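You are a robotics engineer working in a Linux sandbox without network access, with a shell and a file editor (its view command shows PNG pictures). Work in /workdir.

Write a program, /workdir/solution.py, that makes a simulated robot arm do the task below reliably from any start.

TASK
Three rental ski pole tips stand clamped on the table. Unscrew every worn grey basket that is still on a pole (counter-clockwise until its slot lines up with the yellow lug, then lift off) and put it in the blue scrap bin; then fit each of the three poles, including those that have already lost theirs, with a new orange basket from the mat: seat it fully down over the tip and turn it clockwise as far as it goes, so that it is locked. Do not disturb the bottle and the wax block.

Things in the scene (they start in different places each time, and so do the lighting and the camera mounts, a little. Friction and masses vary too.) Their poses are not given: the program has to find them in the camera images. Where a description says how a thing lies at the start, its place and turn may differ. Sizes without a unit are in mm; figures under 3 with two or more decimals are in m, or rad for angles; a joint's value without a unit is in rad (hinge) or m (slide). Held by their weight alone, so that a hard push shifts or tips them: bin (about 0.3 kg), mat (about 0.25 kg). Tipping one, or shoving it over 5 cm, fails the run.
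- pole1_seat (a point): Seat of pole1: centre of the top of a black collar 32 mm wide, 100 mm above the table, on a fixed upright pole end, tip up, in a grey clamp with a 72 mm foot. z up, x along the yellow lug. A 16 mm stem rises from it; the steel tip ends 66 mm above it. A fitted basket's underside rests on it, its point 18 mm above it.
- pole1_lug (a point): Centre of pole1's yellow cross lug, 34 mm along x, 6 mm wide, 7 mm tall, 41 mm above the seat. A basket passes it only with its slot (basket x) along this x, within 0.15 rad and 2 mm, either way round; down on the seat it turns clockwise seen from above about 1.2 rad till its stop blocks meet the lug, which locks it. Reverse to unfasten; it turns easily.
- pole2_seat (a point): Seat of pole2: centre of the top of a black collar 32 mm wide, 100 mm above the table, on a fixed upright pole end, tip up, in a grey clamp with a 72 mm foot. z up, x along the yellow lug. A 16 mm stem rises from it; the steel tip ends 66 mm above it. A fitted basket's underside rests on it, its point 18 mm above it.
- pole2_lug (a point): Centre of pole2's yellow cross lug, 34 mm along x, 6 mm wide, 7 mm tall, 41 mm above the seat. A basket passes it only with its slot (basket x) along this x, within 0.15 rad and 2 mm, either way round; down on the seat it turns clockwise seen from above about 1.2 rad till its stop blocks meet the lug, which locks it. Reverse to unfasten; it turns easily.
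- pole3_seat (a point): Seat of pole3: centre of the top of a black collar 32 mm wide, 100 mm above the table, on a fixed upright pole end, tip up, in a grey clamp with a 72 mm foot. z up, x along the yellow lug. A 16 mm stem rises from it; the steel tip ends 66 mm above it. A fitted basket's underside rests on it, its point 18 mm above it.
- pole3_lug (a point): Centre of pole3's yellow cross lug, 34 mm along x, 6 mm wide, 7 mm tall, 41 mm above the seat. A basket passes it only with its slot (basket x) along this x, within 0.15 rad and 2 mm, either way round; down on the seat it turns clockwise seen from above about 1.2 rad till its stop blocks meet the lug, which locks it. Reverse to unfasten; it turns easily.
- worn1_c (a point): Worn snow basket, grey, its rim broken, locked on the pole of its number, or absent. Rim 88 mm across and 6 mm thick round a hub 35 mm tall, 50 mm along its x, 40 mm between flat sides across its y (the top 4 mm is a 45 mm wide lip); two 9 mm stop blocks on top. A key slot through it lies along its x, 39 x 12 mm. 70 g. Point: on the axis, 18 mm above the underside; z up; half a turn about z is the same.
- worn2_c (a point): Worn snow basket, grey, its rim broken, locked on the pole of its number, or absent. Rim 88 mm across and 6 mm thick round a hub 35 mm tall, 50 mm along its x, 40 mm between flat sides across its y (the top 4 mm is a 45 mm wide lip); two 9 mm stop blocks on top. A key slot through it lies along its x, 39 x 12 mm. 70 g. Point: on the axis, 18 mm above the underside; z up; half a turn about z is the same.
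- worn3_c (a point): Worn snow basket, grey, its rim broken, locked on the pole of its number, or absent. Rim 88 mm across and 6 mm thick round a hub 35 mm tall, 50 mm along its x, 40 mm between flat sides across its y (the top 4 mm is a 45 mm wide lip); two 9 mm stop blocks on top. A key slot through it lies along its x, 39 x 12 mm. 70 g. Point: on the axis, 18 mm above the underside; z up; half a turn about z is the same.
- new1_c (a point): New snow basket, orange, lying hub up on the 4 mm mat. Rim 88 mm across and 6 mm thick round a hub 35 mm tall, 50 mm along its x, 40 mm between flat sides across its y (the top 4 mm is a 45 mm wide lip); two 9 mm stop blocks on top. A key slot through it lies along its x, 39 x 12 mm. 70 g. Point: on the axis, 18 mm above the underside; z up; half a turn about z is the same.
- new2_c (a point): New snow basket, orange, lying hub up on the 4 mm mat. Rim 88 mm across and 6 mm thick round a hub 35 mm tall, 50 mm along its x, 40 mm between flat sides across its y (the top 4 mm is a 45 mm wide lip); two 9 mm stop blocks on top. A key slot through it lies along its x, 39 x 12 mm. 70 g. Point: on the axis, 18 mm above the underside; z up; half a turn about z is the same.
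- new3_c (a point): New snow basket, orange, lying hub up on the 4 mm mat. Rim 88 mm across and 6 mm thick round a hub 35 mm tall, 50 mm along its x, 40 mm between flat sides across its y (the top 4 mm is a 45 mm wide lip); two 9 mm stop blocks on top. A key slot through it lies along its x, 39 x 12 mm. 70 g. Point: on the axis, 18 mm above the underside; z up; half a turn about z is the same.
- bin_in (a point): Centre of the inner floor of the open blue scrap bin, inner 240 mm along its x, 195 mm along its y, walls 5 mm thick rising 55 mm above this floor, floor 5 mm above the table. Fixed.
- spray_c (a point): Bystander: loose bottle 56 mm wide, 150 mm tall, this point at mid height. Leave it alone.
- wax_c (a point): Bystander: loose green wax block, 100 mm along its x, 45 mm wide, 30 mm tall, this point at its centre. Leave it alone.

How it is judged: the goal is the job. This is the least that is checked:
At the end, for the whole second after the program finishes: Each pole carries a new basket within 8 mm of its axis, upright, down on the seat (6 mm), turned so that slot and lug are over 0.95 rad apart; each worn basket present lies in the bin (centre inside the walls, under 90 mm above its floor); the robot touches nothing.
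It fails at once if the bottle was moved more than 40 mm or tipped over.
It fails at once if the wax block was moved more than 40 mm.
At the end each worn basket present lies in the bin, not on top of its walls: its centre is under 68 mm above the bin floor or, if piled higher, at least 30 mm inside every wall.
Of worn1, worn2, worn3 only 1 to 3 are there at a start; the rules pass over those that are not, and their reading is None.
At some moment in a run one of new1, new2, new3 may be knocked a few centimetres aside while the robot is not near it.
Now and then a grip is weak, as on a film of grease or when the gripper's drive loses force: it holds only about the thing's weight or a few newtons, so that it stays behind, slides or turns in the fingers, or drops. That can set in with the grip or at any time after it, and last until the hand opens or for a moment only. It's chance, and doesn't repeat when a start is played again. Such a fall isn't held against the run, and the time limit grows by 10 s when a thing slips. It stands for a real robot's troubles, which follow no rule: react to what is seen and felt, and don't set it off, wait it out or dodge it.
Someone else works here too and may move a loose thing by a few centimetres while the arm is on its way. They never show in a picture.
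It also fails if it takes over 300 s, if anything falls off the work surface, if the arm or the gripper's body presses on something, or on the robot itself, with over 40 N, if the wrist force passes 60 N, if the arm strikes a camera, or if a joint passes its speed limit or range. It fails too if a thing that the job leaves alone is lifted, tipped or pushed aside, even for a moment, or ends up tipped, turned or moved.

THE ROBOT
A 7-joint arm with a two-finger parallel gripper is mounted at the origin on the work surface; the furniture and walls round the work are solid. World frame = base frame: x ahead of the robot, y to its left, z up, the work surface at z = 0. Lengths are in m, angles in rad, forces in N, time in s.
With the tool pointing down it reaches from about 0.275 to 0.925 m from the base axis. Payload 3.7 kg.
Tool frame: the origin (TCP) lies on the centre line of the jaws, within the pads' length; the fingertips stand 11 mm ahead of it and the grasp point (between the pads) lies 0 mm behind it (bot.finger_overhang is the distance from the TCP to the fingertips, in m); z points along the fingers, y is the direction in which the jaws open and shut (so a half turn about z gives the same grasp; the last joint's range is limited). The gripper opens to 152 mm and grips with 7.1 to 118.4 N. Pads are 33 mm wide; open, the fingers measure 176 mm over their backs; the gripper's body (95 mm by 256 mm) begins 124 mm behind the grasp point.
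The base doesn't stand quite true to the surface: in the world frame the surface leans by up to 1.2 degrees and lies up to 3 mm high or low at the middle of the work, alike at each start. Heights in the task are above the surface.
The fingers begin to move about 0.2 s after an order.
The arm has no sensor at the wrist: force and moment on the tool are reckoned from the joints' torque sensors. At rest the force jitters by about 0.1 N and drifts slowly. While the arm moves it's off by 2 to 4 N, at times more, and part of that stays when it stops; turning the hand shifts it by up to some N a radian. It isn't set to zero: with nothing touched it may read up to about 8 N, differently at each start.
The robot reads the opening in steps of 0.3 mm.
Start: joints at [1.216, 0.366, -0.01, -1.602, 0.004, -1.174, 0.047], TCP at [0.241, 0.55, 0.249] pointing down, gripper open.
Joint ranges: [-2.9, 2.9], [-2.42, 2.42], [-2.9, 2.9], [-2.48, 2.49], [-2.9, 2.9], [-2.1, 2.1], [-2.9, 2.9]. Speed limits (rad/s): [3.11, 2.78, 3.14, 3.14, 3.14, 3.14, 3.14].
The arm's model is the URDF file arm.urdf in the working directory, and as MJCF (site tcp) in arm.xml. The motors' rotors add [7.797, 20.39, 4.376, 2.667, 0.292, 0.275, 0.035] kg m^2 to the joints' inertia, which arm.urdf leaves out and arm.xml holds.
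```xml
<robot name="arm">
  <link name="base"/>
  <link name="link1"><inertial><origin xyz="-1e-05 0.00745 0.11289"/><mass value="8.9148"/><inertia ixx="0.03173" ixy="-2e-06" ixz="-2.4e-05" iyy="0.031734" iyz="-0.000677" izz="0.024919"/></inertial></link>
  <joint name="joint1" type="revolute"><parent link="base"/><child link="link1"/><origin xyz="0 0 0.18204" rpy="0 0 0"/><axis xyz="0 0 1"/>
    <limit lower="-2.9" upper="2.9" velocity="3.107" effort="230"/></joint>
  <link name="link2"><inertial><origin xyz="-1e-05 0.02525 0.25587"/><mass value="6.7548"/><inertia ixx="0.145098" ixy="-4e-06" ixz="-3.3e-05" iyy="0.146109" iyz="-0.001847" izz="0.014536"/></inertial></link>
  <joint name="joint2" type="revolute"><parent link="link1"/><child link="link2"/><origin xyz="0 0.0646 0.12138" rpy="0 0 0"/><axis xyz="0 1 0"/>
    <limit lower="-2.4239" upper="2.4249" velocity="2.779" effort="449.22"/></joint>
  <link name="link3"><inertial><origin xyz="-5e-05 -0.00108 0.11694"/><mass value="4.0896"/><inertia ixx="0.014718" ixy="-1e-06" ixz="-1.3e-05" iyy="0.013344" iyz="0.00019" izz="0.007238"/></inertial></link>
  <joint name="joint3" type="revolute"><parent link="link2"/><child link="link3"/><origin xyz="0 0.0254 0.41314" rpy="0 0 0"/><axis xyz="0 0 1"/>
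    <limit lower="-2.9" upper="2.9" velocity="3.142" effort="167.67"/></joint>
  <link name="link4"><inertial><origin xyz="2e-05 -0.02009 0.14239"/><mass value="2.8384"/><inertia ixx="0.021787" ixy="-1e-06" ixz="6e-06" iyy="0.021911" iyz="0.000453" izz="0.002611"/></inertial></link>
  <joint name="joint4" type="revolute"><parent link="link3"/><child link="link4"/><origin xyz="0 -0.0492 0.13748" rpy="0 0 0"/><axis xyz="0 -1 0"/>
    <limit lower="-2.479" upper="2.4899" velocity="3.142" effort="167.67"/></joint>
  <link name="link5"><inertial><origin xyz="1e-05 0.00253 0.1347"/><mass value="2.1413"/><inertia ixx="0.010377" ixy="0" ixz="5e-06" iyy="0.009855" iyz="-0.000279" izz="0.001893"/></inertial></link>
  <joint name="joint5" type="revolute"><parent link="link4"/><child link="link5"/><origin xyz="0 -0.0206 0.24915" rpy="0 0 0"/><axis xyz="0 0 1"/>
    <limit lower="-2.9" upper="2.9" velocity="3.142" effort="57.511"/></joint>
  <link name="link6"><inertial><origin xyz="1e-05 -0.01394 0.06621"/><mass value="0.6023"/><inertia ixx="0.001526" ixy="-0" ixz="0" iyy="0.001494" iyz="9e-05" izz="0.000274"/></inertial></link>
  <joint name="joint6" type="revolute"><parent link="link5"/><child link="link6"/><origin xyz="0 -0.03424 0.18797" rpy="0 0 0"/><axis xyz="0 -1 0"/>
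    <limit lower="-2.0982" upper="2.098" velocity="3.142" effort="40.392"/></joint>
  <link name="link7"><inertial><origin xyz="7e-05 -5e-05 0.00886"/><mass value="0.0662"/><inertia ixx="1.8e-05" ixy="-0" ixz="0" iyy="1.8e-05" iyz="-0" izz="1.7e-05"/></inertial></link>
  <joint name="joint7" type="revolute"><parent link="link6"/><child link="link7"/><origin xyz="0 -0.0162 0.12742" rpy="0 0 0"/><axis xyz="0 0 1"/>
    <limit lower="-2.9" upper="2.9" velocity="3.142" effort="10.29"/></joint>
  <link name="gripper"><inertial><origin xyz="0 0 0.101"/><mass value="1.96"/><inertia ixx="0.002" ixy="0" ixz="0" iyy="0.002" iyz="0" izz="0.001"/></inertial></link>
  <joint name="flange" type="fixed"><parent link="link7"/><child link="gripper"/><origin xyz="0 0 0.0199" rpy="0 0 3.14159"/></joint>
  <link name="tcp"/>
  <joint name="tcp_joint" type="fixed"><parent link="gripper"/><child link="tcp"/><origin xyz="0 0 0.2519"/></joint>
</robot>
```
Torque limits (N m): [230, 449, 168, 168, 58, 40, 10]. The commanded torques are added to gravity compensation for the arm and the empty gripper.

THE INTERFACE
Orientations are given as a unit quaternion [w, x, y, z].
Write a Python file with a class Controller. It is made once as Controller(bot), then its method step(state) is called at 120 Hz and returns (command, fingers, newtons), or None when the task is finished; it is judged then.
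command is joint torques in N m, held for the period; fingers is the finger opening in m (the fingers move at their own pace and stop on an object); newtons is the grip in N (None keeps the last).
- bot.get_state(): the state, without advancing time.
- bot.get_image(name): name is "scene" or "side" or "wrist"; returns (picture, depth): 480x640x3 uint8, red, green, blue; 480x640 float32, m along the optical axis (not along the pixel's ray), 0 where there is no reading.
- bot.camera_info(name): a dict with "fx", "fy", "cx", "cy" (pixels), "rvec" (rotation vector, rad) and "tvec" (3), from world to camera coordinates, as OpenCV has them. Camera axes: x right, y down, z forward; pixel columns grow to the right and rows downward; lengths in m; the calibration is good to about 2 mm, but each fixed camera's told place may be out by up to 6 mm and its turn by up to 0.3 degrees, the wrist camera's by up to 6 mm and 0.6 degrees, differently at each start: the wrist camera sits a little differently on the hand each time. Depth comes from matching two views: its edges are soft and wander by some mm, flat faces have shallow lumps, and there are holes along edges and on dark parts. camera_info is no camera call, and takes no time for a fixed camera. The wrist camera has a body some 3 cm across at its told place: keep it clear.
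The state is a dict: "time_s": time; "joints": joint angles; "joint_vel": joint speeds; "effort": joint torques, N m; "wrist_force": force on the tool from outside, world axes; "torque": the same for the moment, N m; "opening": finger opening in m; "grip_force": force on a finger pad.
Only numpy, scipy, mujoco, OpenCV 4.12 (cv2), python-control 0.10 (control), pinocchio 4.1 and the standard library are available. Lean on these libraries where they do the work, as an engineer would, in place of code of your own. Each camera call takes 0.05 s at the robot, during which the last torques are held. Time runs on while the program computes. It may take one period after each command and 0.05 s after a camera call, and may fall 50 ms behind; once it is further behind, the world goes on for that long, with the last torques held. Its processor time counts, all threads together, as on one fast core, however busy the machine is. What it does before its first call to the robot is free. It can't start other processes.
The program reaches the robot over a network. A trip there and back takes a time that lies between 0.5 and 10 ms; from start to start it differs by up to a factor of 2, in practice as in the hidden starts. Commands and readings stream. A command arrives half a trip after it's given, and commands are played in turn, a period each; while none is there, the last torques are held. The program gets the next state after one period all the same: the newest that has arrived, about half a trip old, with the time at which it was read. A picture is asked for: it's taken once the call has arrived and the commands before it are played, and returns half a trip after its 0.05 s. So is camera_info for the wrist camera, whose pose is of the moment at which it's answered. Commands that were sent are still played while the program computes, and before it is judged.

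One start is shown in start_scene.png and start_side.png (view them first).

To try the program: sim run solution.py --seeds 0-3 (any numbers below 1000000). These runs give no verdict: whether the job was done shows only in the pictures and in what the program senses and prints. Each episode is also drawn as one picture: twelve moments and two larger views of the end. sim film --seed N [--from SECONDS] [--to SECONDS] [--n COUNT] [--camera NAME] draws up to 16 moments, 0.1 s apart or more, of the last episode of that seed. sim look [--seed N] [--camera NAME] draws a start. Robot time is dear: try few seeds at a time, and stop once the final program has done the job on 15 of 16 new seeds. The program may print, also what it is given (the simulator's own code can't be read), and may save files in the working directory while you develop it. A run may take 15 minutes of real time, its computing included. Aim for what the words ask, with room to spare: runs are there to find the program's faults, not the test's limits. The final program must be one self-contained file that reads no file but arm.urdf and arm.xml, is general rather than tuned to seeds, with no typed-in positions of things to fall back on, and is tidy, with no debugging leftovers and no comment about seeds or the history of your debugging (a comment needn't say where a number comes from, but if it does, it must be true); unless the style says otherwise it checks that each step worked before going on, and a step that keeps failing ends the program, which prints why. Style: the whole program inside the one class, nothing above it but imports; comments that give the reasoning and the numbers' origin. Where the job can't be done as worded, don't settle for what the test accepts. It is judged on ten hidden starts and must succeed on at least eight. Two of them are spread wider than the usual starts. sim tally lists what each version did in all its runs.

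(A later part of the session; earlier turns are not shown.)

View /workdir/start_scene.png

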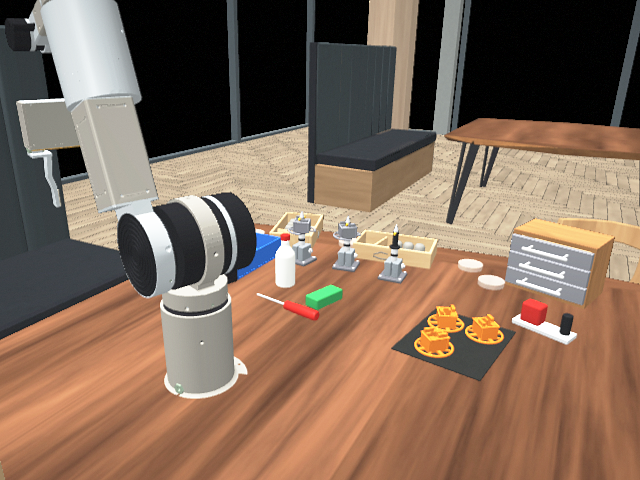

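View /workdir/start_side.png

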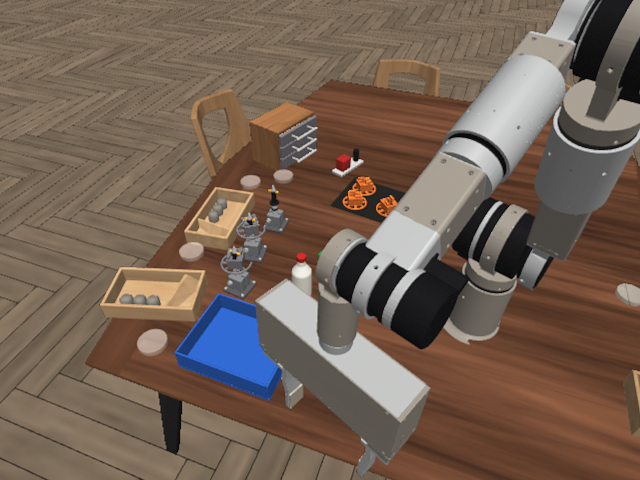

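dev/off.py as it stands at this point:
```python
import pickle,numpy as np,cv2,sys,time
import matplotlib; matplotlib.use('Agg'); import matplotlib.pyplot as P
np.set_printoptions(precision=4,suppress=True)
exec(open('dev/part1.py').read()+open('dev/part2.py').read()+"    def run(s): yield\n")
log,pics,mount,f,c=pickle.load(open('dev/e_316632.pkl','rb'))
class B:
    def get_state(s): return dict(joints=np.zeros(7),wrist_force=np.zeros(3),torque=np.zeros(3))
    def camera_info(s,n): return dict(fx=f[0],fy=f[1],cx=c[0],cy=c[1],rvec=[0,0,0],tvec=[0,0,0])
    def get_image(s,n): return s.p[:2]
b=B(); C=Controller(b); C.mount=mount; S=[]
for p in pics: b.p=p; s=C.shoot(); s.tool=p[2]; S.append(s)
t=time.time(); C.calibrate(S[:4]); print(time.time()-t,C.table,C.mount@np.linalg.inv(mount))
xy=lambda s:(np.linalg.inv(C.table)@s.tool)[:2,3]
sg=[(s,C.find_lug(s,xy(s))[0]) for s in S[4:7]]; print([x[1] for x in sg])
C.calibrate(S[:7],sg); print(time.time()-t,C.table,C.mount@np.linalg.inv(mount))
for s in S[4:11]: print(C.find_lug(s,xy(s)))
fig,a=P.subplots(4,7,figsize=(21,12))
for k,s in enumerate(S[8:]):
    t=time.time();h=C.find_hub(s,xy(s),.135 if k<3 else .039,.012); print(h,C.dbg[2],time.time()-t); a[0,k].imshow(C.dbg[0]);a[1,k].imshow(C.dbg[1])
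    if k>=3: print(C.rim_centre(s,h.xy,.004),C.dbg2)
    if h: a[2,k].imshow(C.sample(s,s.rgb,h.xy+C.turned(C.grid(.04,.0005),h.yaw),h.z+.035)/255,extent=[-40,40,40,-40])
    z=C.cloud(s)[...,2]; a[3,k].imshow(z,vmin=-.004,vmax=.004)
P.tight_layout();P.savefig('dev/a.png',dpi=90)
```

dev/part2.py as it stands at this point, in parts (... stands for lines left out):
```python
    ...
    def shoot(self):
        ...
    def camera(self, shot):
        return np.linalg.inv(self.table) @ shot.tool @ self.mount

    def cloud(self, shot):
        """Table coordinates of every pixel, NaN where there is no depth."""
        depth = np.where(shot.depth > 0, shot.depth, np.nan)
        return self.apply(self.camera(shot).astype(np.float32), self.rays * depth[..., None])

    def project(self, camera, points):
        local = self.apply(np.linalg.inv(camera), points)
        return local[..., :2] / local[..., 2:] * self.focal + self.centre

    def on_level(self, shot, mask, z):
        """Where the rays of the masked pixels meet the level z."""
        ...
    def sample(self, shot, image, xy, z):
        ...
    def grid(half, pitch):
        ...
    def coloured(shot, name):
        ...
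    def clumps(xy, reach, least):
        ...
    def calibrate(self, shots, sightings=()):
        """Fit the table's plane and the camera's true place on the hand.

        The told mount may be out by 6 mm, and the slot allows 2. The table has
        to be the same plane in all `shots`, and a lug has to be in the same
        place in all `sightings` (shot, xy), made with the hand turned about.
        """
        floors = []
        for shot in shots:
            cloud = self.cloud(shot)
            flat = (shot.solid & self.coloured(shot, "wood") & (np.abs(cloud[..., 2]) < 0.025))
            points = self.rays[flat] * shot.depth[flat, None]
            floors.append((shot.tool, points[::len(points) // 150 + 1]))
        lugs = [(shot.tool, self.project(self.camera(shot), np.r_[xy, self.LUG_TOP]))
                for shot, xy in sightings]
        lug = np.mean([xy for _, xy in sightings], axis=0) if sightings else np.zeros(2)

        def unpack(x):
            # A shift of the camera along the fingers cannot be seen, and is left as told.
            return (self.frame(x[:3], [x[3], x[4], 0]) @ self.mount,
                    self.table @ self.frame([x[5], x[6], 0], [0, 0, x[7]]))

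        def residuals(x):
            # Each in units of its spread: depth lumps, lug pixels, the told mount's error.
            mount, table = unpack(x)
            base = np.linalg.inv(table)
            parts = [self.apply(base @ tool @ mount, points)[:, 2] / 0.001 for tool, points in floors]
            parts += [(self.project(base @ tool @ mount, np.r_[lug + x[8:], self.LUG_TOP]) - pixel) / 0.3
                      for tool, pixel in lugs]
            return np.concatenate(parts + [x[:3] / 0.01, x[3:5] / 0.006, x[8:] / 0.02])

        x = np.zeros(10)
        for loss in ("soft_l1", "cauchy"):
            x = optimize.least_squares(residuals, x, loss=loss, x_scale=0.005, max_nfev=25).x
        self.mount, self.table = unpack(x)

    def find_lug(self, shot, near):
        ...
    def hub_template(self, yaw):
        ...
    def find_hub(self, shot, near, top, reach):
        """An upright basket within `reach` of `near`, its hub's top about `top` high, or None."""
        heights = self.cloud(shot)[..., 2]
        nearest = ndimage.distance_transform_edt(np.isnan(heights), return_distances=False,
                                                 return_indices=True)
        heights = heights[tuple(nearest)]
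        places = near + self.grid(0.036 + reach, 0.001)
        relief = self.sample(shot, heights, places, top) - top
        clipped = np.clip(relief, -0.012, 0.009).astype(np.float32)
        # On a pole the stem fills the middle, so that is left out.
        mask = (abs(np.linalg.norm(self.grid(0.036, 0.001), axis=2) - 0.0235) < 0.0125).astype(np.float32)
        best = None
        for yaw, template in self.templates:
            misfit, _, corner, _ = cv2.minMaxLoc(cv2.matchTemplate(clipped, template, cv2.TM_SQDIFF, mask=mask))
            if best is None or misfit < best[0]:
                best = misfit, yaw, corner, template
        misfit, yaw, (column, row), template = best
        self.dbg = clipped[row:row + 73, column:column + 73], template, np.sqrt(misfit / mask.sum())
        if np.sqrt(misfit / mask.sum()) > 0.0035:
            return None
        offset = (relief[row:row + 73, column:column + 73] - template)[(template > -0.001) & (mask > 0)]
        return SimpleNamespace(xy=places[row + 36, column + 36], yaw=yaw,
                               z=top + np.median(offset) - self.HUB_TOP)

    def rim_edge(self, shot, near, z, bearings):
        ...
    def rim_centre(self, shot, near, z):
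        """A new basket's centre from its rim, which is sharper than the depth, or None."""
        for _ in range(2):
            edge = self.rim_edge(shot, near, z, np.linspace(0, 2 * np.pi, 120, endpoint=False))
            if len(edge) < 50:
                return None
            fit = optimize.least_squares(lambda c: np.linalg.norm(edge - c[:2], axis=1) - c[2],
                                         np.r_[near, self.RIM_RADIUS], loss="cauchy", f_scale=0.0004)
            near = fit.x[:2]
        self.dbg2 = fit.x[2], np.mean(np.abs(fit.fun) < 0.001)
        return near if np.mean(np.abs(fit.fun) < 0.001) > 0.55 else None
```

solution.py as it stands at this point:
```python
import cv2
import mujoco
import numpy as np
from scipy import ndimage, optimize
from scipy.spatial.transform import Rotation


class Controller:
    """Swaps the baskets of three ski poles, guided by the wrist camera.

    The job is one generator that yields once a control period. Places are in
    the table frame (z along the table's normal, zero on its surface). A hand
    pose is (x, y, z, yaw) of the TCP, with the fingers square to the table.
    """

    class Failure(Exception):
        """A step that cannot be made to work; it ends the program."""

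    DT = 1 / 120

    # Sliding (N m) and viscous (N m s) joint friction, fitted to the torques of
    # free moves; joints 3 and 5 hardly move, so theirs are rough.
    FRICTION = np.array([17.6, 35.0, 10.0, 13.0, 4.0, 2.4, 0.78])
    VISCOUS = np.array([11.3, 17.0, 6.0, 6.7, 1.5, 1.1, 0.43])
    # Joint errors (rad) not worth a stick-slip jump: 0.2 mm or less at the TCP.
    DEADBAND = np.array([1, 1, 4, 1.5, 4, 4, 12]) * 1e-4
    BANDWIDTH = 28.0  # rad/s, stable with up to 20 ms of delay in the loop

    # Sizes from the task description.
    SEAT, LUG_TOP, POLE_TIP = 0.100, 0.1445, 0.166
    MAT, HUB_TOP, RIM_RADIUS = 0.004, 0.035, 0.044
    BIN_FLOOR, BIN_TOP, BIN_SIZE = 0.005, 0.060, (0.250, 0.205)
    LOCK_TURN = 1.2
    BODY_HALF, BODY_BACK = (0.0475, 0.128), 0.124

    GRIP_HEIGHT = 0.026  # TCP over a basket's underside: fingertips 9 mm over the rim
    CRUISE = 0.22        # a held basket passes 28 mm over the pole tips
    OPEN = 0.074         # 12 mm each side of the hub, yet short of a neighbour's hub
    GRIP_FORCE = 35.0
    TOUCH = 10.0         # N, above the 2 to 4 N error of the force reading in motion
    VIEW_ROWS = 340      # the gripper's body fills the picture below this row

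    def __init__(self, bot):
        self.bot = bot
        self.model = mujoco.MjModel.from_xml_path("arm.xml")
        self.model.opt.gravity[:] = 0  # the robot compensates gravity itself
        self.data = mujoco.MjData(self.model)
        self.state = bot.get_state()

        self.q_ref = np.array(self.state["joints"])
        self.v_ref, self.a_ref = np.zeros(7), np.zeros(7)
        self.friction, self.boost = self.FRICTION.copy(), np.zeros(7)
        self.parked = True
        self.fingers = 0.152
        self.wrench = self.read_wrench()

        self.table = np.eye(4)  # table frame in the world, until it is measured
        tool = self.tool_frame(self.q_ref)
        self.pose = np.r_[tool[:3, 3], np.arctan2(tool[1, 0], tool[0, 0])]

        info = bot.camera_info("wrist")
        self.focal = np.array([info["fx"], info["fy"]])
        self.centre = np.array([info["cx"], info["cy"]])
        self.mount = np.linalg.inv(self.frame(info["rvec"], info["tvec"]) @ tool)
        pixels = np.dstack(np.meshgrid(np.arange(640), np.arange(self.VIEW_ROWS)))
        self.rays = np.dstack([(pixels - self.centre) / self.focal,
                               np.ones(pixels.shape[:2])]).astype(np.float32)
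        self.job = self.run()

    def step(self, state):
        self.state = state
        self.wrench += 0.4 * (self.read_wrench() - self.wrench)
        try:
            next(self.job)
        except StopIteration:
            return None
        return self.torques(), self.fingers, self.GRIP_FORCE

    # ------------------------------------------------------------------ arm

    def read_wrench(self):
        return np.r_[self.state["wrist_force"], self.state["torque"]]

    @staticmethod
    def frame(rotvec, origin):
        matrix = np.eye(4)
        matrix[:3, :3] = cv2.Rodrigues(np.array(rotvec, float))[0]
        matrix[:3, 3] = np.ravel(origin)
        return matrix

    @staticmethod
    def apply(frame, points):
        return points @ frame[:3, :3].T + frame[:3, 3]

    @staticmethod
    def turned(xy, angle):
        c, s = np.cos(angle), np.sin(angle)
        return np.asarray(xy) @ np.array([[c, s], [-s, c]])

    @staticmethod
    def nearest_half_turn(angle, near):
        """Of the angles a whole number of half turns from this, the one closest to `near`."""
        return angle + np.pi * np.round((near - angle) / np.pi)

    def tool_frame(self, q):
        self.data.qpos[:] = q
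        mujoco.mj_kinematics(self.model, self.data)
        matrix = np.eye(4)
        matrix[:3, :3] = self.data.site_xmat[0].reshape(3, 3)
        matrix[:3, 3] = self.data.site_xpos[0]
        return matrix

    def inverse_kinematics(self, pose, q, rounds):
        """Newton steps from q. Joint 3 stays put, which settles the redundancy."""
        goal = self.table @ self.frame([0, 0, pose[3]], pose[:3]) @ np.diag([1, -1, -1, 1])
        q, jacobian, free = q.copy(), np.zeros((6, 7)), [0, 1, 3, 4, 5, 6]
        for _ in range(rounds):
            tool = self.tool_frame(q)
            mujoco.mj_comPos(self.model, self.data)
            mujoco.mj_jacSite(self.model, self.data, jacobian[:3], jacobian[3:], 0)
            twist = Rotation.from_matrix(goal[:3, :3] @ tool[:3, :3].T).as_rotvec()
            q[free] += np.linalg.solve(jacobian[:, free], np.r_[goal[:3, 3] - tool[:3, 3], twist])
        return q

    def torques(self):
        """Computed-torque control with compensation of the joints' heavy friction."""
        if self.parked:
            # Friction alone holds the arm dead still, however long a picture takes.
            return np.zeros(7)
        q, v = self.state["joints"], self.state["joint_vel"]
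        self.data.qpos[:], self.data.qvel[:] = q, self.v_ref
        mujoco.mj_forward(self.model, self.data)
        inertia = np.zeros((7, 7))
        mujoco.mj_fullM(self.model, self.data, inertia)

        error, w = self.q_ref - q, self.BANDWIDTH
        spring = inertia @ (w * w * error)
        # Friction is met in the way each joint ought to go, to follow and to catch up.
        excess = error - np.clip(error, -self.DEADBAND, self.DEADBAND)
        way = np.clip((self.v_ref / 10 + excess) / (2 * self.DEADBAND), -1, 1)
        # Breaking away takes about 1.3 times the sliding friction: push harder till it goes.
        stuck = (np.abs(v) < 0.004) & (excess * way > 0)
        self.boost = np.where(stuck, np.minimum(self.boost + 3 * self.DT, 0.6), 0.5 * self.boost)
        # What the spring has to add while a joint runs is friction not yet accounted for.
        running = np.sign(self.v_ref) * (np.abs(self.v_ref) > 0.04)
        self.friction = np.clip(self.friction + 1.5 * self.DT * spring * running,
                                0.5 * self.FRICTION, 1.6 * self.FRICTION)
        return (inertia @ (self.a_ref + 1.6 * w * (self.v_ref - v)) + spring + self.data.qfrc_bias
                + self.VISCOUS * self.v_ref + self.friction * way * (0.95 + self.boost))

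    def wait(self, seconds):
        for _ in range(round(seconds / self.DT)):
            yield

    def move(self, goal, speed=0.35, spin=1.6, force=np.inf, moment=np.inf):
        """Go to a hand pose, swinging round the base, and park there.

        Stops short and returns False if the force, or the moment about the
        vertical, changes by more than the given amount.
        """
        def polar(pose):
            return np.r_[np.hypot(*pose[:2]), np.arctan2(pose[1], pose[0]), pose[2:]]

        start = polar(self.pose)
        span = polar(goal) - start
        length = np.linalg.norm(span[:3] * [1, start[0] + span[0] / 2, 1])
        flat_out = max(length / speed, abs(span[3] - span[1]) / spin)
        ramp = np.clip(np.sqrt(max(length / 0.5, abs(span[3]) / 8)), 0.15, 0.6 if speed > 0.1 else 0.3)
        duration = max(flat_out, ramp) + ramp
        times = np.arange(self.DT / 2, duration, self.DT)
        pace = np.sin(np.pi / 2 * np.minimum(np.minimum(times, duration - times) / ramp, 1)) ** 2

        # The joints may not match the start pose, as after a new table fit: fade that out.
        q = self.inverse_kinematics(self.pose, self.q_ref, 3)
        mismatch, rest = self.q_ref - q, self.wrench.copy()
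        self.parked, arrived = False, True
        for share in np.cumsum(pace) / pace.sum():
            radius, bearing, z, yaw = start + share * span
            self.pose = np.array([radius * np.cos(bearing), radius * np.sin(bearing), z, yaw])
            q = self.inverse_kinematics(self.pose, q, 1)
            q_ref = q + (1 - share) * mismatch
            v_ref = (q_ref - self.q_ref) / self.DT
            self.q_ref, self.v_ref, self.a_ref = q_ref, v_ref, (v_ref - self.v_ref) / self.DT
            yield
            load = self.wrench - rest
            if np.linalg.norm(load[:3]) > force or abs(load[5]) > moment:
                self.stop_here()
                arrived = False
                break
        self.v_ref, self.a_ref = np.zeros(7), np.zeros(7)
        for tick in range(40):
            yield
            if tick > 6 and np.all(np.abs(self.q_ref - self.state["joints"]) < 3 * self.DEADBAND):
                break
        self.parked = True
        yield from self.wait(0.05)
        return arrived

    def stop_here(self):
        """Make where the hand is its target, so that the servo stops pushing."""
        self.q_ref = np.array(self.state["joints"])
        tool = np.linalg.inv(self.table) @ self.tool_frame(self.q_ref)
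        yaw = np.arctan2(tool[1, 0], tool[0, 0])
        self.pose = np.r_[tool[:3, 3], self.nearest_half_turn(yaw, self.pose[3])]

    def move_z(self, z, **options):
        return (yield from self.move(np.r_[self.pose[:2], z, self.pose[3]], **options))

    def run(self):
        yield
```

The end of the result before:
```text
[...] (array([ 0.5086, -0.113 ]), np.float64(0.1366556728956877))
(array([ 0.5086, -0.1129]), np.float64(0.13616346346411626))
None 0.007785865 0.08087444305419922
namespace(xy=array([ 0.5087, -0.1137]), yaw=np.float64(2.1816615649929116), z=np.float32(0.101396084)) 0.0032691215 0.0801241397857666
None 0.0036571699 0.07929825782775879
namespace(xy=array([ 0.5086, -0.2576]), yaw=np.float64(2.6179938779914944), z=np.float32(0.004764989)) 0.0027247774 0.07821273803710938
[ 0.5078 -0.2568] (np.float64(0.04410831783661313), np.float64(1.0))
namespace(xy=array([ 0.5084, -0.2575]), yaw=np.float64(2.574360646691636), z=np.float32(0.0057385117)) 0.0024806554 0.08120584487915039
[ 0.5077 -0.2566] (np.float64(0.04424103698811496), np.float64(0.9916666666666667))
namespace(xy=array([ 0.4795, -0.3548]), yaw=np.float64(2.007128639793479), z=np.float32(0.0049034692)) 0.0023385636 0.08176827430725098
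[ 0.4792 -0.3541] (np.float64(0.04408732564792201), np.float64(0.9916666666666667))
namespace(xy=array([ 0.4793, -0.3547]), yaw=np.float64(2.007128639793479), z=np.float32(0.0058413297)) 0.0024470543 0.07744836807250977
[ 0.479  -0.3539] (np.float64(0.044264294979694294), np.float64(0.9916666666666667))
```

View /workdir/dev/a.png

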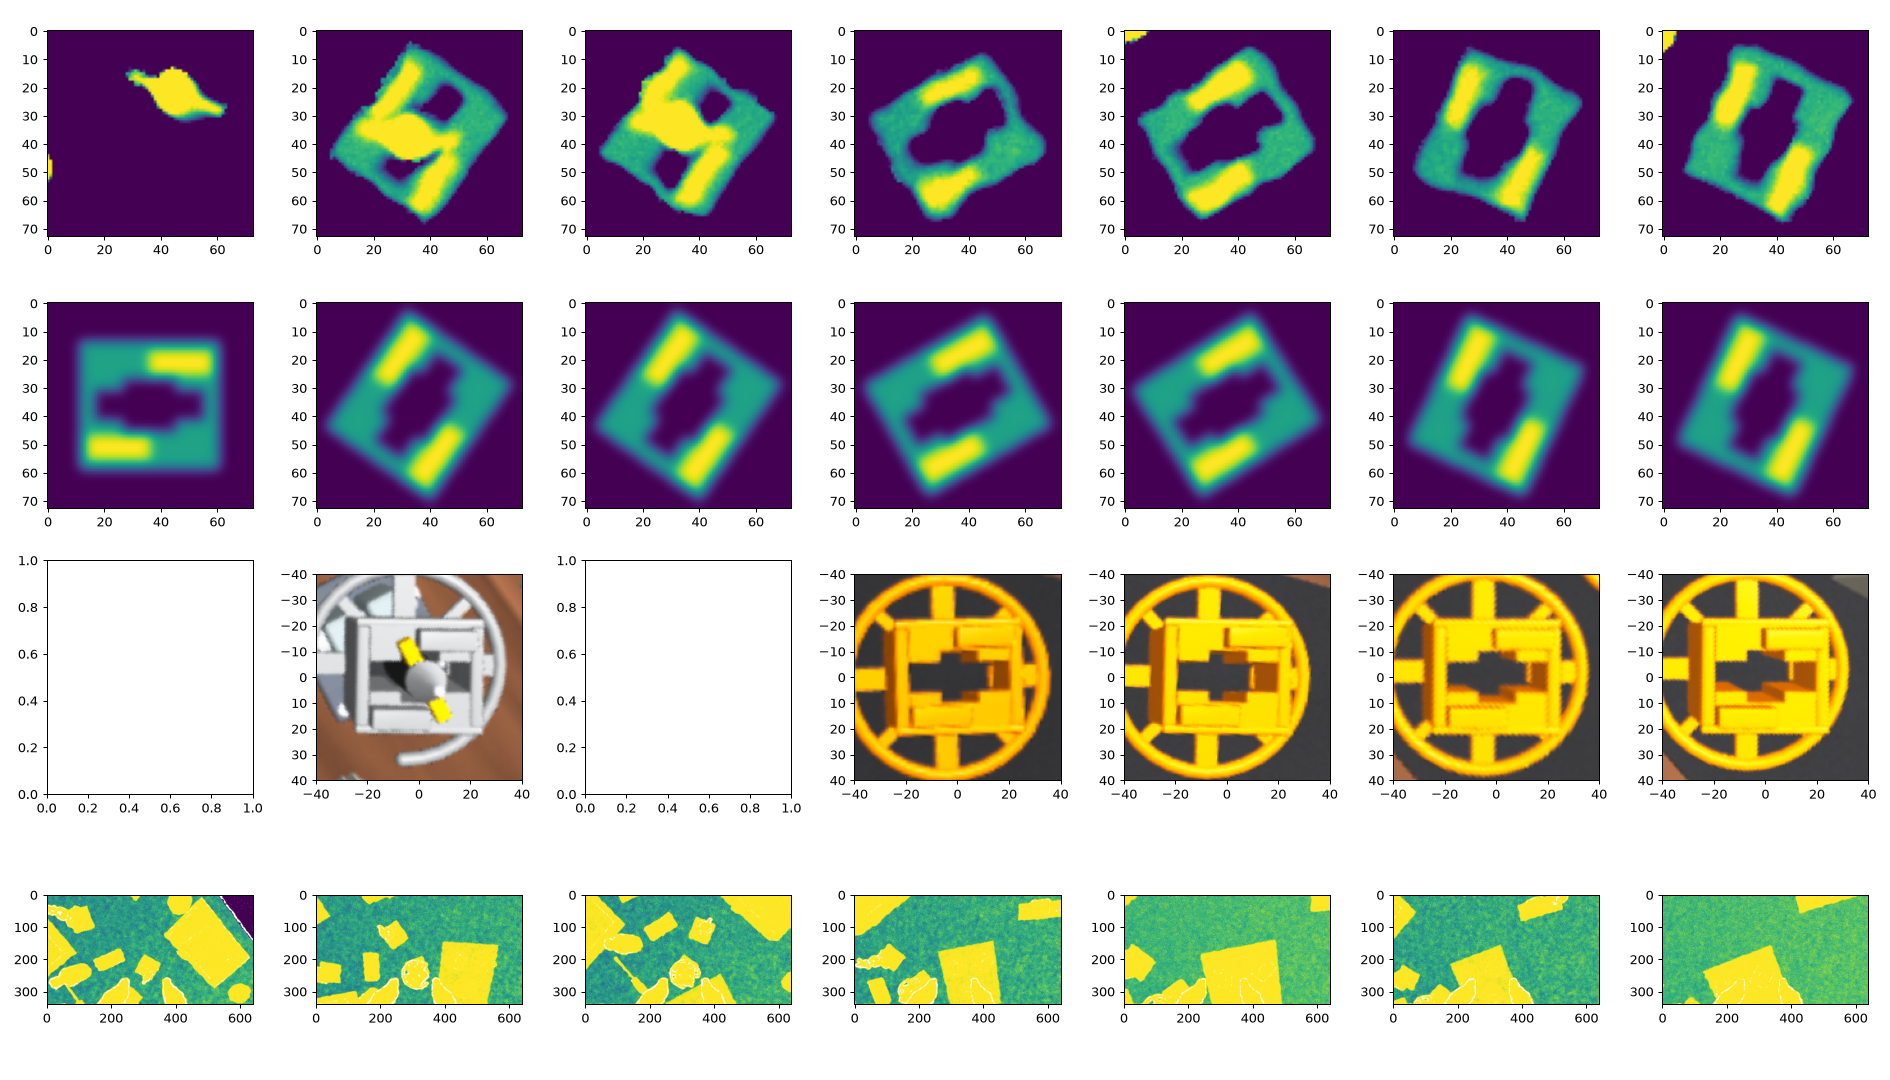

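```bash
cd /workdir; python - <<'E'
p=open('dev/part1.py').read(); v=open('dev/part2.py').read()
def rep(s,a,b):
    assert s.count(a)==1,a
    return s.replace(a,b)
p=rep(p,"from scipy.spatial.transform","from scipy.spatial import cKDTree\nfrom scipy.spatial.transform")
p=rep(p,"        self.templates =","        self.depth_scale = 1.0\n        self.templates =")
p=rep(p,"        self.job = self.run()","""
        self.poles = []       # each with the xy of its axis and the yaw of its lug
        self.stock = []       # xy of the loose new baskets, as last seen
        self.bin = None       # its xy and yaw
        self.scrapped = 0
        self.scenery = None   # the points of everything that stood on the table at the start
        self.grip = None      # how the hand holds the present basket
        self.job = self.run()""")
p=rep(p,"""            return None
        return self.torques()""","""            return None
        except self.Failure as failure:
            print("Stopped:", failure)
            return None
        return self.torques()""")
p=rep(p,"    VIEW_ROWS","    TRIES = 5\n    VIEW_ROWS")
v=rep(v,"shot.depth > 0, shot.depth, np.nan)","shot.depth > 0, shot.depth * np.float32(self.depth_scale), np.nan)")
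v=rep(v,"tool @ mount, points)[:, 2] / 0.001 for tool, points in floors]","tool @ mount, points * (1 + x[10]))[:, 2] / 0.001\n                     for tool, points in floors]")
v=rep(v,"lug + x[8:],","lug + x[8:10],")
v=rep(v,"x = np.zeros(10)","x = np.zeros(11)")
v=rep(v,"        self.mount, self.table = unpack(x)\n","        self.mount, self.table = unpack(x)\n        self.depth_scale = 1 + x[10]\n")
v=rep(v,"""Fit the table's plane and the camera's true place on the hand.""","""Fit the table's plane, the camera's true place on the hand and its depth scale.""")
v=rep(v,"""        self.dbg = clipped[row:row + 73, column:column + 73], template, np.sqrt(misfit / mask.sum())
        if np.sqrt(misfit / mask.sum()) > 0.0035:""","""        # The misfit is 2 to 4 mm on a basket and about 8 mm on a bare pole.
        misfit = np.sqrt(misfit / mask.sum())
        if misfit > 0.005:""")
v=rep(v,"yaw=yaw,\n","yaw=yaw, misfit=misfit,\n")
v=rep(v,"        self.dbg2 = fit.x[2], np.mean(np.abs(fit.fun) < 0.001)\n","")
v=rep(v,"""        heights = self.cloud(shot)[..., 2]
        nearest = ndimage.distance_transform_edt(np.isnan(heights), return_distances=False,
                                                 return_indices=True)
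        heights = heights[tuple(nearest)]
""","")
v=rep(v,"self.sample(shot, heights, places, top)","self.sample(shot, self.heights(shot), places, top)")
v=rep(v,"    def project(",'''    def heights(self, shot):
        """Height of every pixel, the holes filled from their nearest neighbours."""
        nearest = ndimage.distance_transform_edt(shot.depth <= 0, return_distances=False,
                                                 return_indices=True)
        return self.cloud(shot)[..., 2][tuple(nearest)]

    def points(self, shot, low, high, colour=None):
        """The trustworthy points between two heights, of one colour if it is given."""
        cloud = self.cloud(shot)
        mask = shot.solid & (cloud[..., 2] > low) & (cloud[..., 2] < high)
        return cloud[mask & self.coloured(shot, colour) if colour else mask]

    def project(''')
j='''    def seat_in_hand(self, shot):
        """Where the held basket sits, as (shift, sag, pitch), or None if it cannot be made out.

        The pads fix its yaw and its place between them. It can still shift
        along the hand's x, sag below where it was gripped, and pitch.
        """
        tool = np.linalg.inv(self.table) @ shot.tool
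        xy, yaw = tool[:2, 3], self.pose[3]
        ahead = self.turned([1, 0], yaw)
        top = tool[2, 3] - self.grip.height + self.HUB_TOP
        offsets = self.grid(0.036, 0.001)
        x, y = np.moveaxis(self.turned(offsets, -yaw), 2, 0)
        template, heights = self.hub_template(yaw - self.grip.turn), self.heights(shot)
        strips = [(abs(x - side) < 0.005) & (abs(y) < 0.016) & (template > -0.002)
                  for side in (0.016, -0.016)]
        shift = sag = pitch = 0.0
        for _ in range(3):
            middle = xy + shift * ahead
            relief = self.sample(shot, heights, middle + offsets, top - sag) - template
            front, rear = (np.median(relief[strip]) for strip in strips)
            sag, pitch = top - (front + rear) / 2, (front - rear) / 0.032
            if abs(sag) > 0.02:
                return None
            if self.grip.new:
                # Only the front of the rim shows between the fingers.
                level = top - sag - self.HUB_TOP + pitch * self.RIM_RADIUS
                edge = self.rim_edge(shot, middle, level, yaw + np.linspace(-0.7, 0.7, 30))
                if len(edge) < 15:
                    return None
                shift += np.median((np.linalg.norm(edge - middle, axis=1) - self.RIM_RADIUS) / 0.92)
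        return shift, sag, pitch

    def find_bin(self, shot):
        """(xy, yaw) of the bin if its whole outline shows, else None."""
        blue = cv2.morphologyEx(self.coloured(shot, "blue").astype(np.uint8), cv2.MORPH_OPEN,
                                np.ones((3, 3), np.uint8)) > 0
        outline = self.on_level(shot, blue, self.BIN_TOP)
        outline = outline[np.linalg.norm(outline - self.bin.xy, axis=1) < 0.25]
        if len(outline) < 2000:
            return None
        xy, size, degrees = cv2.minAreaRect(outline.astype(np.float32))
        if np.any(np.abs(np.sort(size)[::-1] - self.BIN_SIZE) > 0.012):
            return None
        return np.array(xy), np.radians(degrees) + (size[0] < size[1]) * np.pi / 2

    def new_baskets(self, shots):
        """xy of the loose new baskets; those on poles are too high to count."""
        tops = np.vstack([self.points(shot, 0.025, 0.09, "orange") for shot in shots])
        return self.clumps(tops[:, :2], 0.045, 60)

    def lowest_tcp(self, xy, yaw, obstacles, opening):
        """How low the TCP can go there before the body or a finger meets something."""
        x, y = np.abs(self.turned(obstacles[:, :2] - xy, -yaw)).T
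        body = (x < self.BODY_HALF[0] + 0.012) & (y < self.BODY_HALF[1] + 0.012)
        # Fingers are 33 mm wide and 12 mm thick, and end 11 mm ahead of the TCP.
        fingers = (x < 0.02) & (y > opening / 2) & (y < opening / 2 + 0.016)
        return max(obstacles[body, 2].max(initial=0) + 0.008 - self.BODY_BACK,
                   obstacles[fingers, 2].max(initial=0) + 0.013)

    def obstacles(self, shot, apart_from):
        """Points to keep the hand off, leaving out the basket at `apart_from`."""
        # Low things may have been moved since the survey; tall ones may be out of this picture.
        points = np.vstack([self.points(shot, 0.012, 0.18)[::3], self.scenery[self.scenery[:, 2] > 0.1]]
                           + [np.r_[pole.xy, self.POLE_TIP] for pole in self.poles])
        return points[np.linalg.norm(points[:, :2] - apart_from, axis=1) > 0.04]

    # ------------------------------------------------------- finding things

    def hover(self, xy, yaw=None, z=CRUISE, prefer=0.0):
        """Travel to a place, at a yaw (or its half turn) that suits joint 7's range."""
        bearing = np.arctan2(xy[1], xy[0])
        if yaw is None:
            yaw = bearing + np.clip(self.pose[3] - np.arctan2(self.pose[1], self.pose[0]), -1.6, 1.6)
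        else:
            yaw = self.nearest_half_turn(yaw, bearing + prefer)
        yield from self.move(np.r_[xy, z, yaw])

    def sweep(self, radius):
        """Overlapping pictures from high up, on an arc over the table."""
        self.fingers, shots = 0.152, []
        bearings = np.array([0.9, 0.3, -0.3, -0.9])
        for bearing in bearings if self.pose[1] > 0 else -bearings:
            yield from self.move(np.r_[self.turned([radius, 0], bearing), 0.45, bearing], speed=0.5)
            shots.append(self.shoot())
        self.fingers = self.OPEN
        return shots

    def survey(self):
        """Find the poles, the bin and the new baskets, and calibrate the camera."""
        shots = []
        for radius in (0.52, 0.68, 0.36):
            shots += yield from self.sweep(radius)
            self.calibrate(shots)
            # The lug is too thin for good depth: take yellow with something tall beside it.
            lugs = []
            for shot in shots:
                tall = cv2.dilate(np.nan_to_num(self.cloud(shot)[..., 2]), np.ones((7, 7), np.uint8))
                mask = self.coloured(shot, "yellow") & (abs(tall - 0.145) < 0.035)
                lugs.append(self.on_level(shot, mask, self.LUG_TOP))
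            lugs = self.clumps(np.vstack(lugs), 0.04, 15)[:3]
            blue = np.vstack([self.points(shot, -0.01, 0.07, "blue") for shot in shots])
            if len(lugs) == 3 and len(blue) > 2000 and len(self.new_baskets(shots)) >= 3:
                break
        else:
            raise self.Failure("three poles, three new baskets and the bin were not all found")
        lugs.sort(key=lambda xy: np.linalg.norm(xy - self.pose[:2]))

        sightings, bearing = [], np.arctan2(lugs[0][1], lugs[0][0])
        for turn in (0.0, -2.0, 2.0):
            yield from self.move(np.r_[lugs[0], self.CRUISE, bearing + turn])
            shot = self.shoot()
            lug = self.find_lug(shot, lugs[0])
            if lug is None:
                raise self.Failure("the first pole's lug does not show from close by")
            sightings.append((shot, lug[0]))
        self.calibrate(shots + [shot for shot, _ in sightings], sightings)

        self.poles = [SimpleNamespace(xy=xy, yaw=None) for xy in lugs]
        self.stock = self.new_baskets(shots)
        self.bin = SimpleNamespace(xy=np.median(blue[:, :2], axis=0), yaw=None)
        self.scenery = np.vstack([self.points(shot, 0.008, 0.3) for shot in shots])

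    def inspect(self, pole):
        """Look down on a pole. Returns the basket on it, or None if it is bare."""
        yield from self.hover(pole.xy)
        shot = self.shoot()
        if pole.yaw is None:
            # Measured once and kept: later an orange basket would blend with the lug.
            for _ in range(self.TRIES):
                lug = self.find_lug(shot, pole.xy)
                if lug is not None and np.linalg.norm(lug[0] - self.pose[:2]) < 0.012:
                    break
                yield from self.hover(pole.xy if lug is None else lug[0], self.pose[3] + 0.7)
                shot = self.shoot()
            else:
                raise self.Failure("a pole's lug could not be measured")
            pole.xy, pole.yaw = lug
        # A basket is down on the seat, or else was dropped and is perched on the lug.
        cloud = self.cloud(shot)
        ring = abs(np.linalg.norm(cloud[..., :2] - pole.xy, axis=2) - 0.021) < 0.003
        tops = cloud[ring & (abs(cloud[..., 2] - 0.16) < 0.04), 2]
        if len(tops) < 200:
            return None
        basket = self.find_hub(shot, pole.xy, np.median(tops), 0.008)
        if basket is None:
            return SimpleNamespace(xy=pole.xy, yaw=None, z=np.median(tops) - self.HUB_TOP)
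        return basket

    # ------------------------------------------------------------- gripping

    def holding(self):
        return abs(self.state["opening"] - self.grip.width) < 0.003

    def move_fingers(self, opening):
        """Order the fingers to an opening and wait until they have come to rest."""
        self.fingers = opening
        yield from self.wait(0.35)
        for _ in range(20):
            before = self.state["opening"]
            yield from self.wait(0.1)
            if abs(self.state["opening"] - before) < 0.0005:
                break

    def let_go(self):
        """Open the hand and rise to the cruising height."""
        yield from self.move_fingers(max(self.OPEN, self.state["opening"] + 0.02))
        yield from self.move_z(self.CRUISE, speed=0.2)
        self.fingers = self.OPEN

    def close_on(self, underside, grip):
        """Lower the hand round the basket under it and close. True if the grip is sound."""
        self.grip = grip
        # Quickly to just over the stop blocks, then slowly enough to stop at a touch.
        if self.pose[2] > underside + 0.07:
            yield from self.move_z(underside + 0.065, speed=0.15, force=2 * self.TOUCH)
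        if not (yield from self.move_z(underside + grip.height, speed=0.035, force=self.TOUCH)):
            return False
        yield from self.move_fingers(0.0)
        return self.holding() and self.state["grip_force"] > 0.5 * self.GRIP_FORCE

    def end_grip(self, new, height=GRIP_HEIGHT):
        """The usual grip, on the hub's ends: they are flat, where the sides touch only by the lip."""
        return SimpleNamespace(turn=np.pi / 2, width=0.050, height=height, new=new)

    def grip_on_pole(self, pole, basket, new):
        """Grip the basket on a pole, leaving joint 7 room for the turn that follows."""
        yaw = pole.yaw if basket.yaw is None else basket.yaw
        yield from self.hover(pole.xy, yaw + np.pi / 2, prefer=0.3 if new else -0.6)
        return (yield from self.close_on(basket.z, self.end_grip(new)))

    def pick_up(self, shot, near, new):
        """Pick up the loose upright basket near `near` in the shot. True if it is held well."""
        basket = self.find_hub(shot, near, self.MAT + self.HUB_TOP, 0.02)
        if basket is None:
            return False
        # Down at the table the gripper's body is as low as the pole tips and the bottle's cap.
        # Gripping higher, or by the lip with the hand a quarter turn round, may clear them.
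        obstacles = self.obstacles(shot, basket.xy)
        options = []
        for turn, width, handicap in ((np.pi / 2, 0.050, 0), (0, 0.045, 0.004)):
            lowest = self.lowest_tcp(basket.xy, basket.yaw + turn, obstacles, self.OPEN)
            height = max(self.GRIP_HEIGHT, lowest - basket.z)
            options.append((height + handicap, SimpleNamespace(turn=turn, width=width, height=height, new=new)))
        grip = min(options, key=lambda option: option[0])[1]
        if grip.height > 0.040:  # under 6 mm of hub between the pads
            return False

        # A last look from close by, both for precision and in case it has been moved.
        yield from self.hover(basket.xy, basket.yaw + grip.turn)
        yield from self.move_z(basket.z + 0.07, speed=0.2, force=2 * self.TOUCH)
        shot = self.shoot()
        basket = self.find_hub(shot, basket.xy, basket.z + self.HUB_TOP, 0.012)
        if basket is not None:
            yaw = self.nearest_half_turn(basket.yaw + grip.turn, self.pose[3])
            xy = self.rim_centre(shot, basket.xy, basket.z) if new else None
            xy = basket.xy if xy is None else xy
            if abs(yaw - self.pose[3]) < 0.2:
                yield from self.move(np.r_[xy, self.pose[2], yaw])
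                grip.origin = np.r_[xy, basket.z + grip.height, yaw]
                if (yield from self.close_on(basket.z, grip)):
                    yield from self.move_z(self.CRUISE, speed=0.2)
                    if self.sits_well(self.shoot()):
                        return True
                    yield from self.put_back()
                    return False
        yield from self.let_go()
        return False

    def sits_well(self, shot):
        """Whether the basket is still square in the hand; notes how far it has shifted."""
        seat = self.seat_in_hand(shot) if self.holding() else None
        if seat is None:
            return False
        self.grip.shift, self.grip.sag, pitch = seat
        return abs(self.grip.shift) < 0.006 and abs(self.grip.sag) < 0.005 and abs(pitch) < 0.08

    def put_back(self):
        """Set a basket that has slipped down where it came from, to grip it afresh."""
        if self.holding():
            origin = self.grip.origin
            yield from self.hover(origin[:2], origin[3])
            yield from self.move_z(origin[2] + 0.03, speed=0.15, force=2 * self.TOUCH)
            yield from self.move_z(origin[2], speed=0.03, force=self.TOUCH)
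        yield from self.let_go()

    # --------------------------------------------------------- worn baskets

    def strip(self, pole):
        """Take the worn basket, if there is one, off a pole and into the bin."""
        handled = False
        for _ in range(self.TRIES):
            basket = yield from self.inspect(pole)
            if basket is None:
                if handled:
                    yield from self.scrap_fallen(pole.xy)
                return
            handled = True
            if (yield from self.unscrew(pole, basket)):
                if (yield from self.scrap()):
                    return
            else:
                yield from self.let_go()
        raise self.Failure("a worn basket will not come off its pole")

    def unscrew(self, pole, basket):
        """Turn the slot onto the lug and lift. True if the basket is in the hand, clear of the pole."""
        if not (yield from self.grip_on_pole(pole, basket, new=False)):
            return False
        if basket.z < self.SEAT + 0.02:
            yaw = self.nearest_half_turn(pole.yaw + self.grip.turn, self.pose[3] + self.LOCK_TURN / 2)
            if not (yield from self.move(np.r_[self.pose[:3], yaw], spin=1.0, force=25, moment=1.0)):
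                return False
            # Slowly till the lug is in the slot: a basket not lined up meets it at once.
            if not (yield from self.move_z(self.pose[2] + 0.012, speed=0.02, force=1.5 * self.TOUCH)):
                return False
        lifted = yield from self.move_z(self.CRUISE, speed=0.08, force=2 * self.TOUCH)
        return lifted and self.holding()

    def scrap(self):
        """Lay the held basket in the bin. False if it fell on the way."""
        for attempt in range(self.TRIES):
            # With the hand over the near wall, the camera sees the bin past the held basket.
            bearing = np.arctan2(self.bin.xy[1], self.bin.xy[0])
            yield from self.hover(self.bin.xy - self.turned([0.06, 0], bearing), bearing,
                                  z=0.28 + 0.04 * attempt)
            shot = self.shoot()
            found = self.find_bin(shot)
            if found is not None or self.state["opening"] < 0.005:
                break
        else:
            raise self.Failure("the bin's outline could not be made out")
        if found is not None:
            yaw = self.nearest_half_turn(found[1], found[1] if self.bin.yaw is None else self.bin.yaw)
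            self.bin.xy, self.bin.yaw = found[0], yaw
        if self.state["opening"] > 0.005:
            # Three places where rims stay 15 mm off the walls and do not overlap.
            place = [(-0.055, -0.038), (0.055, -0.038), (0, 0.038)][self.scrapped % 3]
            xy = self.bin.xy + self.turned(place, self.bin.yaw)
            obstacles = self.obstacles(shot, xy)
            opening = max(self.OPEN, self.state["opening"] + 0.02)
            z, _, yaw = min((max(self.BIN_FLOOR + self.grip.height, self.lowest_tcp(xy, yaw, obstacles, opening)),
                             abs(yaw - self.pose[3]), yaw) for yaw in self.pose[3] + np.arange(-6, 6) * np.pi / 12)
            yield from self.move(np.r_[xy, self.CRUISE, yaw])
            if (yield from self.move_z(z + 0.05, speed=0.15, force=2 * self.TOUCH)):
                yield from self.move_z(z + 0.001, speed=0.04, force=self.TOUCH)
        # Down between the walls and still in the hand, it can only end up in the bin.
        placed = self.state["opening"] > 0.005 and self.pose[2] - self.grip.height < self.BIN_TOP - 0.005
        yield from self.let_go()
        self.scrapped += placed
        return placed

    def scrap_fallen(self, near):
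        """Find a worn basket that fell from the hand and, unless it fell into the bin, take it there."""
        start = cKDTree(self.scenery)
        for _ in range(self.TRIES):
            shots = yield from self.sweep(0.52)
            # It is the grey that was not there at the start.
            grey = np.vstack([self.points(shot, 0.015, 0.12, "grey") for shot in shots])
            grey = grey[start.query(grey, distance_upper_bound=0.006)[0] > 0.006]
            strays = [xy for xy in self.clumps(grey[:, :2], 0.06, 100) if not self.in_bin(xy)]
            if not strays:
                self.scrapped += 1
                return
            yield from self.hover(strays[0])
            if (yield from self.pick_up(self.shoot(), strays[0], new=False)) and (yield from self.scrap()):
                return
        raise self.Failure("a fallen worn basket could not be picked up")

    def in_bin(self, xy):
        offset = self.turned(xy - self.bin.xy, -(self.bin.yaw or 0))
        return np.all(np.abs(offset) < np.array(self.BIN_SIZE) / 2 - 0.02)

    # ---------------------------------------------------------- new baskets

    def fetch_new(self):
        """Get a new basket into the hand."""
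        for _ in range(2 * self.TRIES):
            if not self.stock:
                self.stock = self.new_baskets((yield from self.sweep(0.52)))
                if not self.stock:
                    raise self.Failure("no loose new basket is in sight")
            last = self.stock.pop(0)
            yield from self.hover(last)
            shot = self.shoot()
            seen = [xy for xy in self.new_baskets([shot]) if np.linalg.norm(xy - last) < 0.1]
            if seen:
                xy = min(seen, key=lambda xy: np.linalg.norm(xy - last))
                if (yield from self.pick_up(shot, xy, new=True)):
                    return
                self.stock.append(xy)
        raise self.Failure("no new basket could be picked up")

    def fit(self, pole):
        """Put a new basket on a bare pole and lock it, judging each try by a look at the pole."""
        basket = None
        for _ in range(self.TRIES):
            stopped = False
            if basket is None:
                yield from self.fetch_new()
                stopped = (yield from self.thread(pole)) and (yield from self.lock(pole))
            elif (yield from self.grip_on_pole(pole, basket, new=True)):
                if basket.z < self.SEAT + 0.02:
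                    stopped = yield from self.lock(pole)
                else:
                    self.grip.origin = None
                    yield from self.move_z(self.CRUISE, speed=0.08, force=2 * self.TOUCH)
                    stopped = (yield from self.thread(pole)) and (yield from self.lock(pole))
            yield from self.let_go()
            basket = yield from self.inspect(pole)
            if stopped and basket is not None and basket.yaw is not None:
                turn = self.nearest_half_turn(pole.yaw - basket.yaw, self.LOCK_TURN)
                if abs(basket.z - self.SEAT) < 0.004 and abs(turn - self.LOCK_TURN) < 0.13:
                    return
        raise self.Failure("a new basket could not be locked on its pole")

    def thread(self, pole):
        """Lower the held basket over the lug. True once it is on the seat."""
        yield from self.hover(pole.xy, pole.yaw + self.grip.turn, prefer=0.6)
        for _ in range(2):
            if not self.sits_well(self.shoot()):
                break
            xy = pole.xy - self.turned([self.grip.shift, 0], self.pose[3])
            lift = self.grip.height + self.grip.sag
            yield from self.move(np.r_[xy, self.POLE_TIP + 0.005 + lift, self.pose[3]], speed=0.1)
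            # Aimed past the seat, so that it is the touch that ends the move.
            yield from self.move_z(self.SEAT - 0.004 + lift, speed=0.025, force=self.TOUCH)
            if self.pose[2] - lift < self.SEAT + 0.005:
                yield from self.move_z(self.pose[2] + 0.0007)
                return self.holding()
            yield from self.move_z(self.CRUISE, speed=0.08, force=2 * self.TOUCH)
        yield from self.put_back()
        self.stock.insert(0, self.grip.origin[:2])
        return False

    def lock(self, pole):
        """Turn the seated basket clockwise about the pole. True if the stop was felt."""
        open_yaw = self.nearest_half_turn(pole.yaw + self.grip.turn, self.pose[3] + self.LOCK_TURN / 2)
        nearly = open_yaw - self.LOCK_TURN + 0.12
        if self.pose[3] > nearly:
            if not (yield from self.move(np.r_[self.pose[:3], nearly], spin=1.0, force=25, moment=1.0)):
                return False
        return not (yield from self.move(np.r_[self.pose[:3], nearly - 0.3], spin=0.25, force=25, moment=0.4))

    def run(self):
        yield from self.survey()
        for pole in self.poles:
            yield from self.strip(pole)
        for pole in self.poles:
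            yield from self.fit(pole)
'''
open('solution.py','w').write(p+v+j)
E
cat > dev/wrap.py <<'E'

import pickle, inspect as _i, os, time
np.set_printoptions(precision=4,suppress=True,linewidth=200)
_C=Controller
def _f(r):
    if isinstance(r,SimpleNamespace): return '{'+' '.join(k+'='+_f(v) for k,v in vars(r).items())+'}'
    if isinstance(r,(tuple,list)): return '('+','.join(_f(x) for x in r)+')'
    if isinstance(r,(float,np.floating)): return '%.4f'%r
    return str(r)
class Controller(_C):
    def __init__(s,bot):
        s.log=[]; s.pics=[]; s.ev=[]; super().__init__(bot); s.name='dev/runs/%d_%d'%(time.time()%1e6,np.random.default_rng().integers(1000))
    def say(s,*a): s.ev.append('%.1f #%d '%(s.state['time_s'],len(s.pics)-1)+' '.join(map(_f,a)))
    def dump(s):
        pickle.dump((s.log,s.pics,s.mount,s.table,s.depth_scale,s.focal,s.centre,s.poles,s.bin),open(s.name+'.pkl','wb')); open(s.name+'.txt','w').write('\n'.join(s.ev)+'\n'); print(s.name)
    def step(s,st):
        try: r=super().step(st)
        except BaseException: s.dump(); raise
        if r is None or st['time_s']>295: s.say('END',s.friction); s.dump(); return None
        s.log.append(np.r_[st['time_s'],1e3*(s.tool_frame(s.q_ref)-s.tool_frame(st['joints']))[:3,3],s.read_wrench(),st['opening'],st['grip_force'],s.pose,s.q_ref[6]-st['joints'][6]])
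        return r
    def shoot(s):
        r=super().shoot(); s.pics.append((r.rgb.astype(np.uint8),r.depth,r.tool)); return r
    def move(s,goal,**k):
        r=yield from super().move(goal,**k)
        if not r: s.say('  guard at',s.pose,'goal',goal,k)
        return r
    def calibrate(s,*a):
        m=s.mount; super().calibrate(*a); d=s.mount@np.linalg.inv(m); s.say('calib',d[:3,3],s.table[2],s.depth_scale)
def _w(n):
    f=getattr(_C,n)
    if _i.isgeneratorfunction(f):
        def g(s,*a,**k):
            r=yield from f(s,*a,**k); s.say(n,r,*(['open',s.state['opening'],'gf',s.state['grip_force'],s.grip] if n=='close_on' else [s.pose] if n in('lock','thread') else [])); return r
    else:
        def g(s,*a,**k):
            r=f(s,*a,**k); s.say('  '+n,r); return r
    setattr(Controller,n,g)
for n in 'find_lug find_hub rim_centre seat_in_hand find_bin new_baskets survey inspect close_on pick_up put_back strip unscrew scrap scrap_fallen fit thread lock'.split(): _w(n)
E
mkdir -p dev/runs; cat > dev/go.sh <<'E'
cd /workdir; cat solution.py dev/wrap.py $2 > dev/t.py; sim run dev/t.py --seeds $1
E
cat > dev/pl.py <<'E'
import pickle,numpy as np,cv2,sys
import matplotlib; matplotlib.use('Agg'); import matplotlib.pyplot as P
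D=pickle.load(open(sys.argv[1]+'.pkl','rb')); L=np.array(D[0])
if len(sys.argv)>2: L=L[(L[:,0]>float(sys.argv[2]))&(L[:,0]<float(sys.argv[3]))]
t=L[:,0]; f,a=P.subplots(6,1,figsize=(20,14),sharex=True)
a[0].plot(t,L[:,1:4]);a[1].plot(t,L[:,4:7]);a[2].plot(t,L[:,9]);a[3].plot(t,L[:,10]*1e3,t,L[:,11]);a[4].plot(t,L[:,14]);a[5].plot(t,L[:,15])
for x in a:x.grid()
P.tight_layout();P.savefig('dev/a.png',dpi=90)
im=[cv2.putText(np.ascontiguousarray(p[0][120:340,200:440,::-1]),str(i),(3,15),0,.6,(255,255,255),2) for i,p in enumerate(D[1])]
im+=[im[0]*0]*(-len(im)%8); cv2.imwrite('dev/b.png',np.vstack([np.hstack(im[i:i+8]) for i in range(0,len(im),8)]))
E
bash dev/go.sh 2; cat dev/runs/*.txt; python dev/pl.py $(ls dev/runs/*.txt | sed 's/.txt//')
```

```text
seed 2: stopped at 5.64 s: the program stopped with an error, or used up its computing time (5.64 s, 0.05 s of it while the program computed)
  peaks (forces smoothed over 0.04 s; joint_speed as a share of its limit): {'wrist_N': 2.73, 'joint_speed': 0.31}
  printed:
    Traceback (most recent call last):
    ValueError: expected 7 finite numbers
seed 2 drawn, picture: /workdir/pics/film_5_2.png
1 run
cat: 'dev/runs/*.txt': No such file or directory
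ls: cannot access 'dev/runs/*.txt': No such file or directory
Traceback (most recent call last):
  File "/workdir/dev/pl.py", line 3, in <module>
    D=pickle.load(open(sys.argv[1]+'.pkl','rb')); L=np.array(D[0])
                       ~~~~~~~~^^^
IndexError: list index out of range
```

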